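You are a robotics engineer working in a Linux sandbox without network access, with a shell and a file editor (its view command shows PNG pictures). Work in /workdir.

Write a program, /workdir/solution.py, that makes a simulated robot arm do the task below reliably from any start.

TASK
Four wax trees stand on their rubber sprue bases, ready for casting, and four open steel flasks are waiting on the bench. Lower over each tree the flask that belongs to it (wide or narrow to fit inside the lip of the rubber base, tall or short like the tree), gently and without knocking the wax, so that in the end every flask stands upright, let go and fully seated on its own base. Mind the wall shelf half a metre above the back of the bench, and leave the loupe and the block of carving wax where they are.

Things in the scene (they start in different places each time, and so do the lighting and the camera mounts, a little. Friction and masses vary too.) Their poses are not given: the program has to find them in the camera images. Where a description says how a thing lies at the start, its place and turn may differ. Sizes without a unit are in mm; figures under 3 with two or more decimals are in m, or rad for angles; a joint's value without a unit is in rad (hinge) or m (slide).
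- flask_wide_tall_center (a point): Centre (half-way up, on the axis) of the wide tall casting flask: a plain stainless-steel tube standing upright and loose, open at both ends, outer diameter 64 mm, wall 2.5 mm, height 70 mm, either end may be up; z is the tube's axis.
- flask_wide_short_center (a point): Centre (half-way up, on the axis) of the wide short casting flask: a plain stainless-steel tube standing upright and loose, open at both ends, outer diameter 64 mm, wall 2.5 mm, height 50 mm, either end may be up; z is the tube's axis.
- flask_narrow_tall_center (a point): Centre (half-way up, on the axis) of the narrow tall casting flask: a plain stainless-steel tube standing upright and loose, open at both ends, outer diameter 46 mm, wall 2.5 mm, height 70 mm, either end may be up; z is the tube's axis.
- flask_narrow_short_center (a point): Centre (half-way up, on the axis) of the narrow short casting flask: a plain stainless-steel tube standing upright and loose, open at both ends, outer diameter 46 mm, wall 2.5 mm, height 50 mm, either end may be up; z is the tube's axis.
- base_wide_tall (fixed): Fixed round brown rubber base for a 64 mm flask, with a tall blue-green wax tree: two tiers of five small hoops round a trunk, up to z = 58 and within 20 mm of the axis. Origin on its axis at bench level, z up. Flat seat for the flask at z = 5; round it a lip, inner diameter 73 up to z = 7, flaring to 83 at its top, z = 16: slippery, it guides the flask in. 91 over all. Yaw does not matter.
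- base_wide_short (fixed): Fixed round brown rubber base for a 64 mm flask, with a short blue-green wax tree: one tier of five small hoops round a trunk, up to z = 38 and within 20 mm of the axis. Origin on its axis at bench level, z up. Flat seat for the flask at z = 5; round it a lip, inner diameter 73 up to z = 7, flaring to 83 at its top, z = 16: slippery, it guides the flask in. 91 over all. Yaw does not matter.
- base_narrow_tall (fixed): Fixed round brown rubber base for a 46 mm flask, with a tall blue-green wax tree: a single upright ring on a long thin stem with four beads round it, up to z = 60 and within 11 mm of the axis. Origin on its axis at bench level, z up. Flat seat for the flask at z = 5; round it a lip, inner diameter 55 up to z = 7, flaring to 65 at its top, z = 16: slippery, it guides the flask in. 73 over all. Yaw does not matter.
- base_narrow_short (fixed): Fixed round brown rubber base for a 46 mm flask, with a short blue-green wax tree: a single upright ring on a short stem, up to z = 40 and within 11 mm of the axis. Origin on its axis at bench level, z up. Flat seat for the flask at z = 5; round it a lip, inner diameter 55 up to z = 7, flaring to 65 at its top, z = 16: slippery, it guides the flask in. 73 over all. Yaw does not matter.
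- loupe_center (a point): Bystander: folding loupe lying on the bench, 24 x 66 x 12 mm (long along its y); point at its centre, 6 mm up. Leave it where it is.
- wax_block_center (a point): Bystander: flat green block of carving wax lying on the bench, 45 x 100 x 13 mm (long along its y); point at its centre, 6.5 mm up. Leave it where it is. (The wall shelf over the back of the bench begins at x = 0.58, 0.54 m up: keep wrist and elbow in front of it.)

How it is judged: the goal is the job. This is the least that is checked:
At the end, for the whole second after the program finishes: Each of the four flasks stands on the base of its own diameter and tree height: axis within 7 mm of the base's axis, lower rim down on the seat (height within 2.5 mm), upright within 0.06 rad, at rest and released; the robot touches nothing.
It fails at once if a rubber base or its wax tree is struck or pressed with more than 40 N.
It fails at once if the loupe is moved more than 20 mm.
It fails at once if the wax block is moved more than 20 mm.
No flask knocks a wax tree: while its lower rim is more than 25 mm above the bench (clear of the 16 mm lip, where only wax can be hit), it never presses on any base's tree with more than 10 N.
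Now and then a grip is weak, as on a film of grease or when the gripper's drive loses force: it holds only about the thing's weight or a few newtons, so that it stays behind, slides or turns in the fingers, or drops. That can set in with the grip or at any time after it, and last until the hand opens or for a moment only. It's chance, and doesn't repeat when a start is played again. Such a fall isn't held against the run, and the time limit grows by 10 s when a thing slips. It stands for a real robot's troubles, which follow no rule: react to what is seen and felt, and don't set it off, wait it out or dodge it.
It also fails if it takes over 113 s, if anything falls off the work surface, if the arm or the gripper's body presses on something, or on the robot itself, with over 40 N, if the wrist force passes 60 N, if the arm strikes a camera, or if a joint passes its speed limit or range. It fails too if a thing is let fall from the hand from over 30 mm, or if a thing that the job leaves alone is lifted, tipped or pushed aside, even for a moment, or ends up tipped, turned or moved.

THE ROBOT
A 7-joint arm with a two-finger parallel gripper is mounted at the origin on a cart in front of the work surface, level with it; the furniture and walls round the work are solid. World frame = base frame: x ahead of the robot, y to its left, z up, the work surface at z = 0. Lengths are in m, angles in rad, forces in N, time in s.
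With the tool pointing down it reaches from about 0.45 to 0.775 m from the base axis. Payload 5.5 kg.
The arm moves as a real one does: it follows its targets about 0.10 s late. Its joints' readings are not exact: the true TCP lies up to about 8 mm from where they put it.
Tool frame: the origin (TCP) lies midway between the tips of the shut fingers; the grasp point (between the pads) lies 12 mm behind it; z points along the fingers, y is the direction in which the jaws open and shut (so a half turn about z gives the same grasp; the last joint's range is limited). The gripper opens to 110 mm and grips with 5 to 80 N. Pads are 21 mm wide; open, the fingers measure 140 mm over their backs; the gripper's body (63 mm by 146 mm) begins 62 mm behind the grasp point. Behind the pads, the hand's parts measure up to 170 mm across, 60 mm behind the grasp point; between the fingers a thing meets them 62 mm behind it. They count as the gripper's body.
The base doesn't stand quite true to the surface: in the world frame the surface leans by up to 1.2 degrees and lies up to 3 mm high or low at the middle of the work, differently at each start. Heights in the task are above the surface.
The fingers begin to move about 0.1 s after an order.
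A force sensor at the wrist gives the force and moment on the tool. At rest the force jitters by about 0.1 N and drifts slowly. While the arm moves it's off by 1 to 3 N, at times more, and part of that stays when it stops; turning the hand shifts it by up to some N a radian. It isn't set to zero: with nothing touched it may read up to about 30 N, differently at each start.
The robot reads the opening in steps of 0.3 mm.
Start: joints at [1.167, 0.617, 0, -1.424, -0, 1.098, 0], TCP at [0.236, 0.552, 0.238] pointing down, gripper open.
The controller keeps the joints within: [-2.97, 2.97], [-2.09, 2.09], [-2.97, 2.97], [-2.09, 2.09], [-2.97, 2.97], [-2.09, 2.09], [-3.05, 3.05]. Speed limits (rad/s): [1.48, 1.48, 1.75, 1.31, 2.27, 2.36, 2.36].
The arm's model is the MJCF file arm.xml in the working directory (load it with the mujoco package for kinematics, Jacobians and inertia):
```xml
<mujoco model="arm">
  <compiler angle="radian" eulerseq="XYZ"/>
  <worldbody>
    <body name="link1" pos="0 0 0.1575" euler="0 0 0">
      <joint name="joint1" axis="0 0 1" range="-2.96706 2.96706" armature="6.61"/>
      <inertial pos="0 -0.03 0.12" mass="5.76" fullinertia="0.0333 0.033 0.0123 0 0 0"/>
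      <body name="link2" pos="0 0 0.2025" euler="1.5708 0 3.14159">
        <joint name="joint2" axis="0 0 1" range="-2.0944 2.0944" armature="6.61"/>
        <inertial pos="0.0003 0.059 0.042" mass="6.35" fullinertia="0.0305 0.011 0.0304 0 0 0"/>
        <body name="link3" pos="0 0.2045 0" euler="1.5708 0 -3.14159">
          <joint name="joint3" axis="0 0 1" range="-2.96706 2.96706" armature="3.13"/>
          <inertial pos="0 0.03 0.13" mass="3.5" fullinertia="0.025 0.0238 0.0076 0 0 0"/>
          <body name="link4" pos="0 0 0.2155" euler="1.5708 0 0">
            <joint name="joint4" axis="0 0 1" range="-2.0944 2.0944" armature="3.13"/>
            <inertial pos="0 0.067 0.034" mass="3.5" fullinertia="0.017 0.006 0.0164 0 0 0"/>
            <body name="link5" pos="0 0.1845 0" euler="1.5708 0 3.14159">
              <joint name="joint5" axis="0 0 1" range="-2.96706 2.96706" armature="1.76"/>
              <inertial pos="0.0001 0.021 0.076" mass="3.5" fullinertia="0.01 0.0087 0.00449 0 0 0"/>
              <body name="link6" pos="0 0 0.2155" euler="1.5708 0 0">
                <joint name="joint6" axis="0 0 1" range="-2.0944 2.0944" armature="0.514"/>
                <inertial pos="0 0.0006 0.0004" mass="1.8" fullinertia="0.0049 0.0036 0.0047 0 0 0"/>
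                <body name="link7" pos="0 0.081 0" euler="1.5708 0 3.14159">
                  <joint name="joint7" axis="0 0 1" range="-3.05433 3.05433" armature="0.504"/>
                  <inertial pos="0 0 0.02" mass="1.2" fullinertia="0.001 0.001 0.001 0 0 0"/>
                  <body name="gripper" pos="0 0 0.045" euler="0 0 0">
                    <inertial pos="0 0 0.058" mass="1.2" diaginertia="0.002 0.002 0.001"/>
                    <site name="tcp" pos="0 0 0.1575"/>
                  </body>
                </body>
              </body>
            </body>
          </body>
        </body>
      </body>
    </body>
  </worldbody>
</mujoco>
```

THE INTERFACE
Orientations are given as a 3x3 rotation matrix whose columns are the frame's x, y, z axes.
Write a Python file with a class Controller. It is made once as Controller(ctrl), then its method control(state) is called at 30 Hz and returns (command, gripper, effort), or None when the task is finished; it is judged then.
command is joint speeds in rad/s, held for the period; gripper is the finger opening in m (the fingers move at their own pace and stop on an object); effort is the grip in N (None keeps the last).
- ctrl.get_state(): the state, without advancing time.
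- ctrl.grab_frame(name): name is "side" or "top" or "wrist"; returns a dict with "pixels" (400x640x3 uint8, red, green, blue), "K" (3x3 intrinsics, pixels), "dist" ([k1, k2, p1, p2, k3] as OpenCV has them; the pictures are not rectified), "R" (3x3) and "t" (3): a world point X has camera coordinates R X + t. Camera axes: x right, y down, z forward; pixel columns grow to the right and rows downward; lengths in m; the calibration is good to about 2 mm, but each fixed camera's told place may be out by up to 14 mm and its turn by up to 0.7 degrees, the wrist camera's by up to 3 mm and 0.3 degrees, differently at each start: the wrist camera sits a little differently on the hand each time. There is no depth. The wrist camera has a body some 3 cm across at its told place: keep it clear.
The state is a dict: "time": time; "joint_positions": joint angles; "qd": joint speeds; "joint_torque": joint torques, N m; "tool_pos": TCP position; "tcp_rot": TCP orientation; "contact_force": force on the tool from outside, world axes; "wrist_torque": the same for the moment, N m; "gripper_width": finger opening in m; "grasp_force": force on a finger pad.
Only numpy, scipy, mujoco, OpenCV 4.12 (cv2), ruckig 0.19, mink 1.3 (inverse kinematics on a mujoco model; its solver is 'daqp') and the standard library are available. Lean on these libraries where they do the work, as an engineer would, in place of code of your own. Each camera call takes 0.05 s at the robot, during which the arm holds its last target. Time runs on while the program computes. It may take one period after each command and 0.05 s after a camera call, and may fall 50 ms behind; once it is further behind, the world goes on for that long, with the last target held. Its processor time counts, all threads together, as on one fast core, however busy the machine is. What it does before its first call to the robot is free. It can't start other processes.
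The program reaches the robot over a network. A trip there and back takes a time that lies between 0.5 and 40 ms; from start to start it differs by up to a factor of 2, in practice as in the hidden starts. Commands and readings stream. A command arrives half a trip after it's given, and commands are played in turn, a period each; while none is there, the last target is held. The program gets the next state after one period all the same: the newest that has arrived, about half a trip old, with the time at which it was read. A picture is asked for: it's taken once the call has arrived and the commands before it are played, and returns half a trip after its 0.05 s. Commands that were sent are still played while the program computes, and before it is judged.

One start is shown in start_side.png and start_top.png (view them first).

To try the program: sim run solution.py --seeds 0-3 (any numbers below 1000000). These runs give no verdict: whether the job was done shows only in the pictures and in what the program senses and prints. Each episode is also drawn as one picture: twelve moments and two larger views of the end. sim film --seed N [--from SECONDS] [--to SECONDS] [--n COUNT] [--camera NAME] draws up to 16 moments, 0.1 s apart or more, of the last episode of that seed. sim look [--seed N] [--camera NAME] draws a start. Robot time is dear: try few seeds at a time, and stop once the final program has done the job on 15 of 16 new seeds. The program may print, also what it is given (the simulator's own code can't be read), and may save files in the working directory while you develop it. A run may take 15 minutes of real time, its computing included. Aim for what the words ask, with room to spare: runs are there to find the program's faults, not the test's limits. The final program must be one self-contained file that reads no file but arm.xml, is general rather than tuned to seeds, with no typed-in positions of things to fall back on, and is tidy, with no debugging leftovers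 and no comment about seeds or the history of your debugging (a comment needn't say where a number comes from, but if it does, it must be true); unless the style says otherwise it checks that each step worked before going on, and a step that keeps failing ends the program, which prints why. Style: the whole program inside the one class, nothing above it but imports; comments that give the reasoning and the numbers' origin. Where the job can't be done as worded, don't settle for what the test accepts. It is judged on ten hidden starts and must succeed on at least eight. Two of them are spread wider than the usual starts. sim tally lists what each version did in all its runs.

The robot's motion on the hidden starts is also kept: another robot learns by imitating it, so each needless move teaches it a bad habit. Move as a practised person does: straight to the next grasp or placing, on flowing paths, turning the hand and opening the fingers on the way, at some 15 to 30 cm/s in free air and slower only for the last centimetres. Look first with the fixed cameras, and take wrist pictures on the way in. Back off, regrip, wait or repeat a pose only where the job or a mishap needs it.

View /workdir/start_side.png

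View /workdir/start_top.png

```bash
cd /workdir; ls -la; sim --help; sim run --help; sim look --help; sim film --help; nproc; python -V
```

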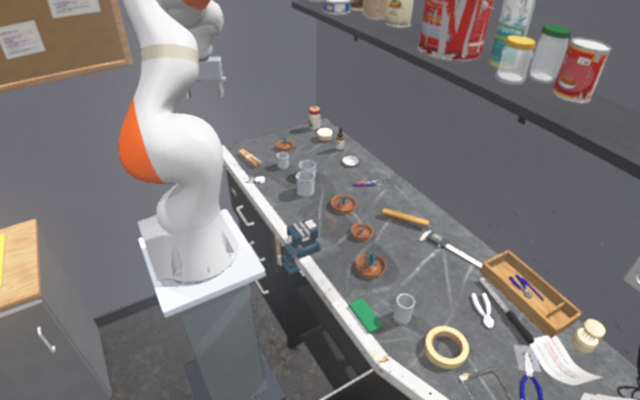

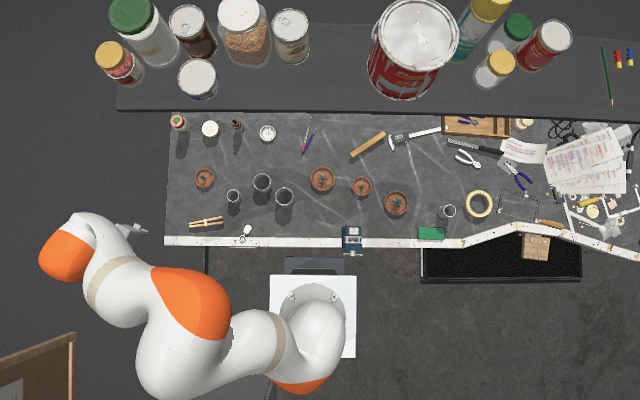

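```text
total 796
drwxr-xr-x  3 agent agent   4096 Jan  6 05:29 .
drwxr-xr-x 23 root  root    4096 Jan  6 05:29 ..
-rw-r--r--  1 agent agent   2241 Jan  1  1970 arm.xml
drwxr-xr-x  2 agent agent   4096 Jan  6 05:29 pics
-rw-r--r--  1 agent agent 362332 Jan  1  1970 start_side.png
-rw-r--r--  1 agent agent 431645 Jan  1  1970 start_top.png
usage: sim [-h] {run,look,film,tally} ...

positional arguments:
  {run,look,film,tally}

options:
  -h, --help            show this help message and exit
usage: sim run [-h] [--seeds SEEDS] [--film] program

positional arguments:
  program

options:
  -h, --help     show this help message and exit
  --seeds SEEDS
  --film
usage: sim look [-h] [--seed SEED] [--camera CAMERA]

options:
  -h, --help       show this help message and exit
  --seed SEED
  --camera CAMERA
usage: sim film [-h] [--seed SEED] [--from START] [--to STOP] [--n N]
                [--camera CAMERA]

options:
  -h, --help       show this help message and exit
  --seed SEED
  --from START
  --to STOP
  --n N
  --camera CAMERA
4
Python 3.13.15
```

```bash
cd /workdir; for s in 1 2 3; do sim look --seed $s; done; sim look --seed 1 --camera wrist; ls -la pics; sim tally
```

```text
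picture: /workdir/pics/look_1.png
picture: /workdir/pics/look_2.png
picture: /workdir/pics/look_3.png
picture: /workdir/pics/look_4.png
total 1380
drwxr-xr-x 2 agent agent   4096 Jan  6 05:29 .
drwxr-xr-x 3 agent agent   4096 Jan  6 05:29 ..
-rw-r--r-- 1 agent agent 368793 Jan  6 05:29 look_1.png
-rw-r--r-- 1 agent agent 371720 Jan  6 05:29 look_2.png
-rw-r--r-- 1 agent agent 370290 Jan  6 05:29 look_3.png
-rw-r--r-- 1 agent agent 284325 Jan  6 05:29 look_4.png
no runs yet
```

View /workdir/pics/look_1.png

View /workdir/pics/look_4.png

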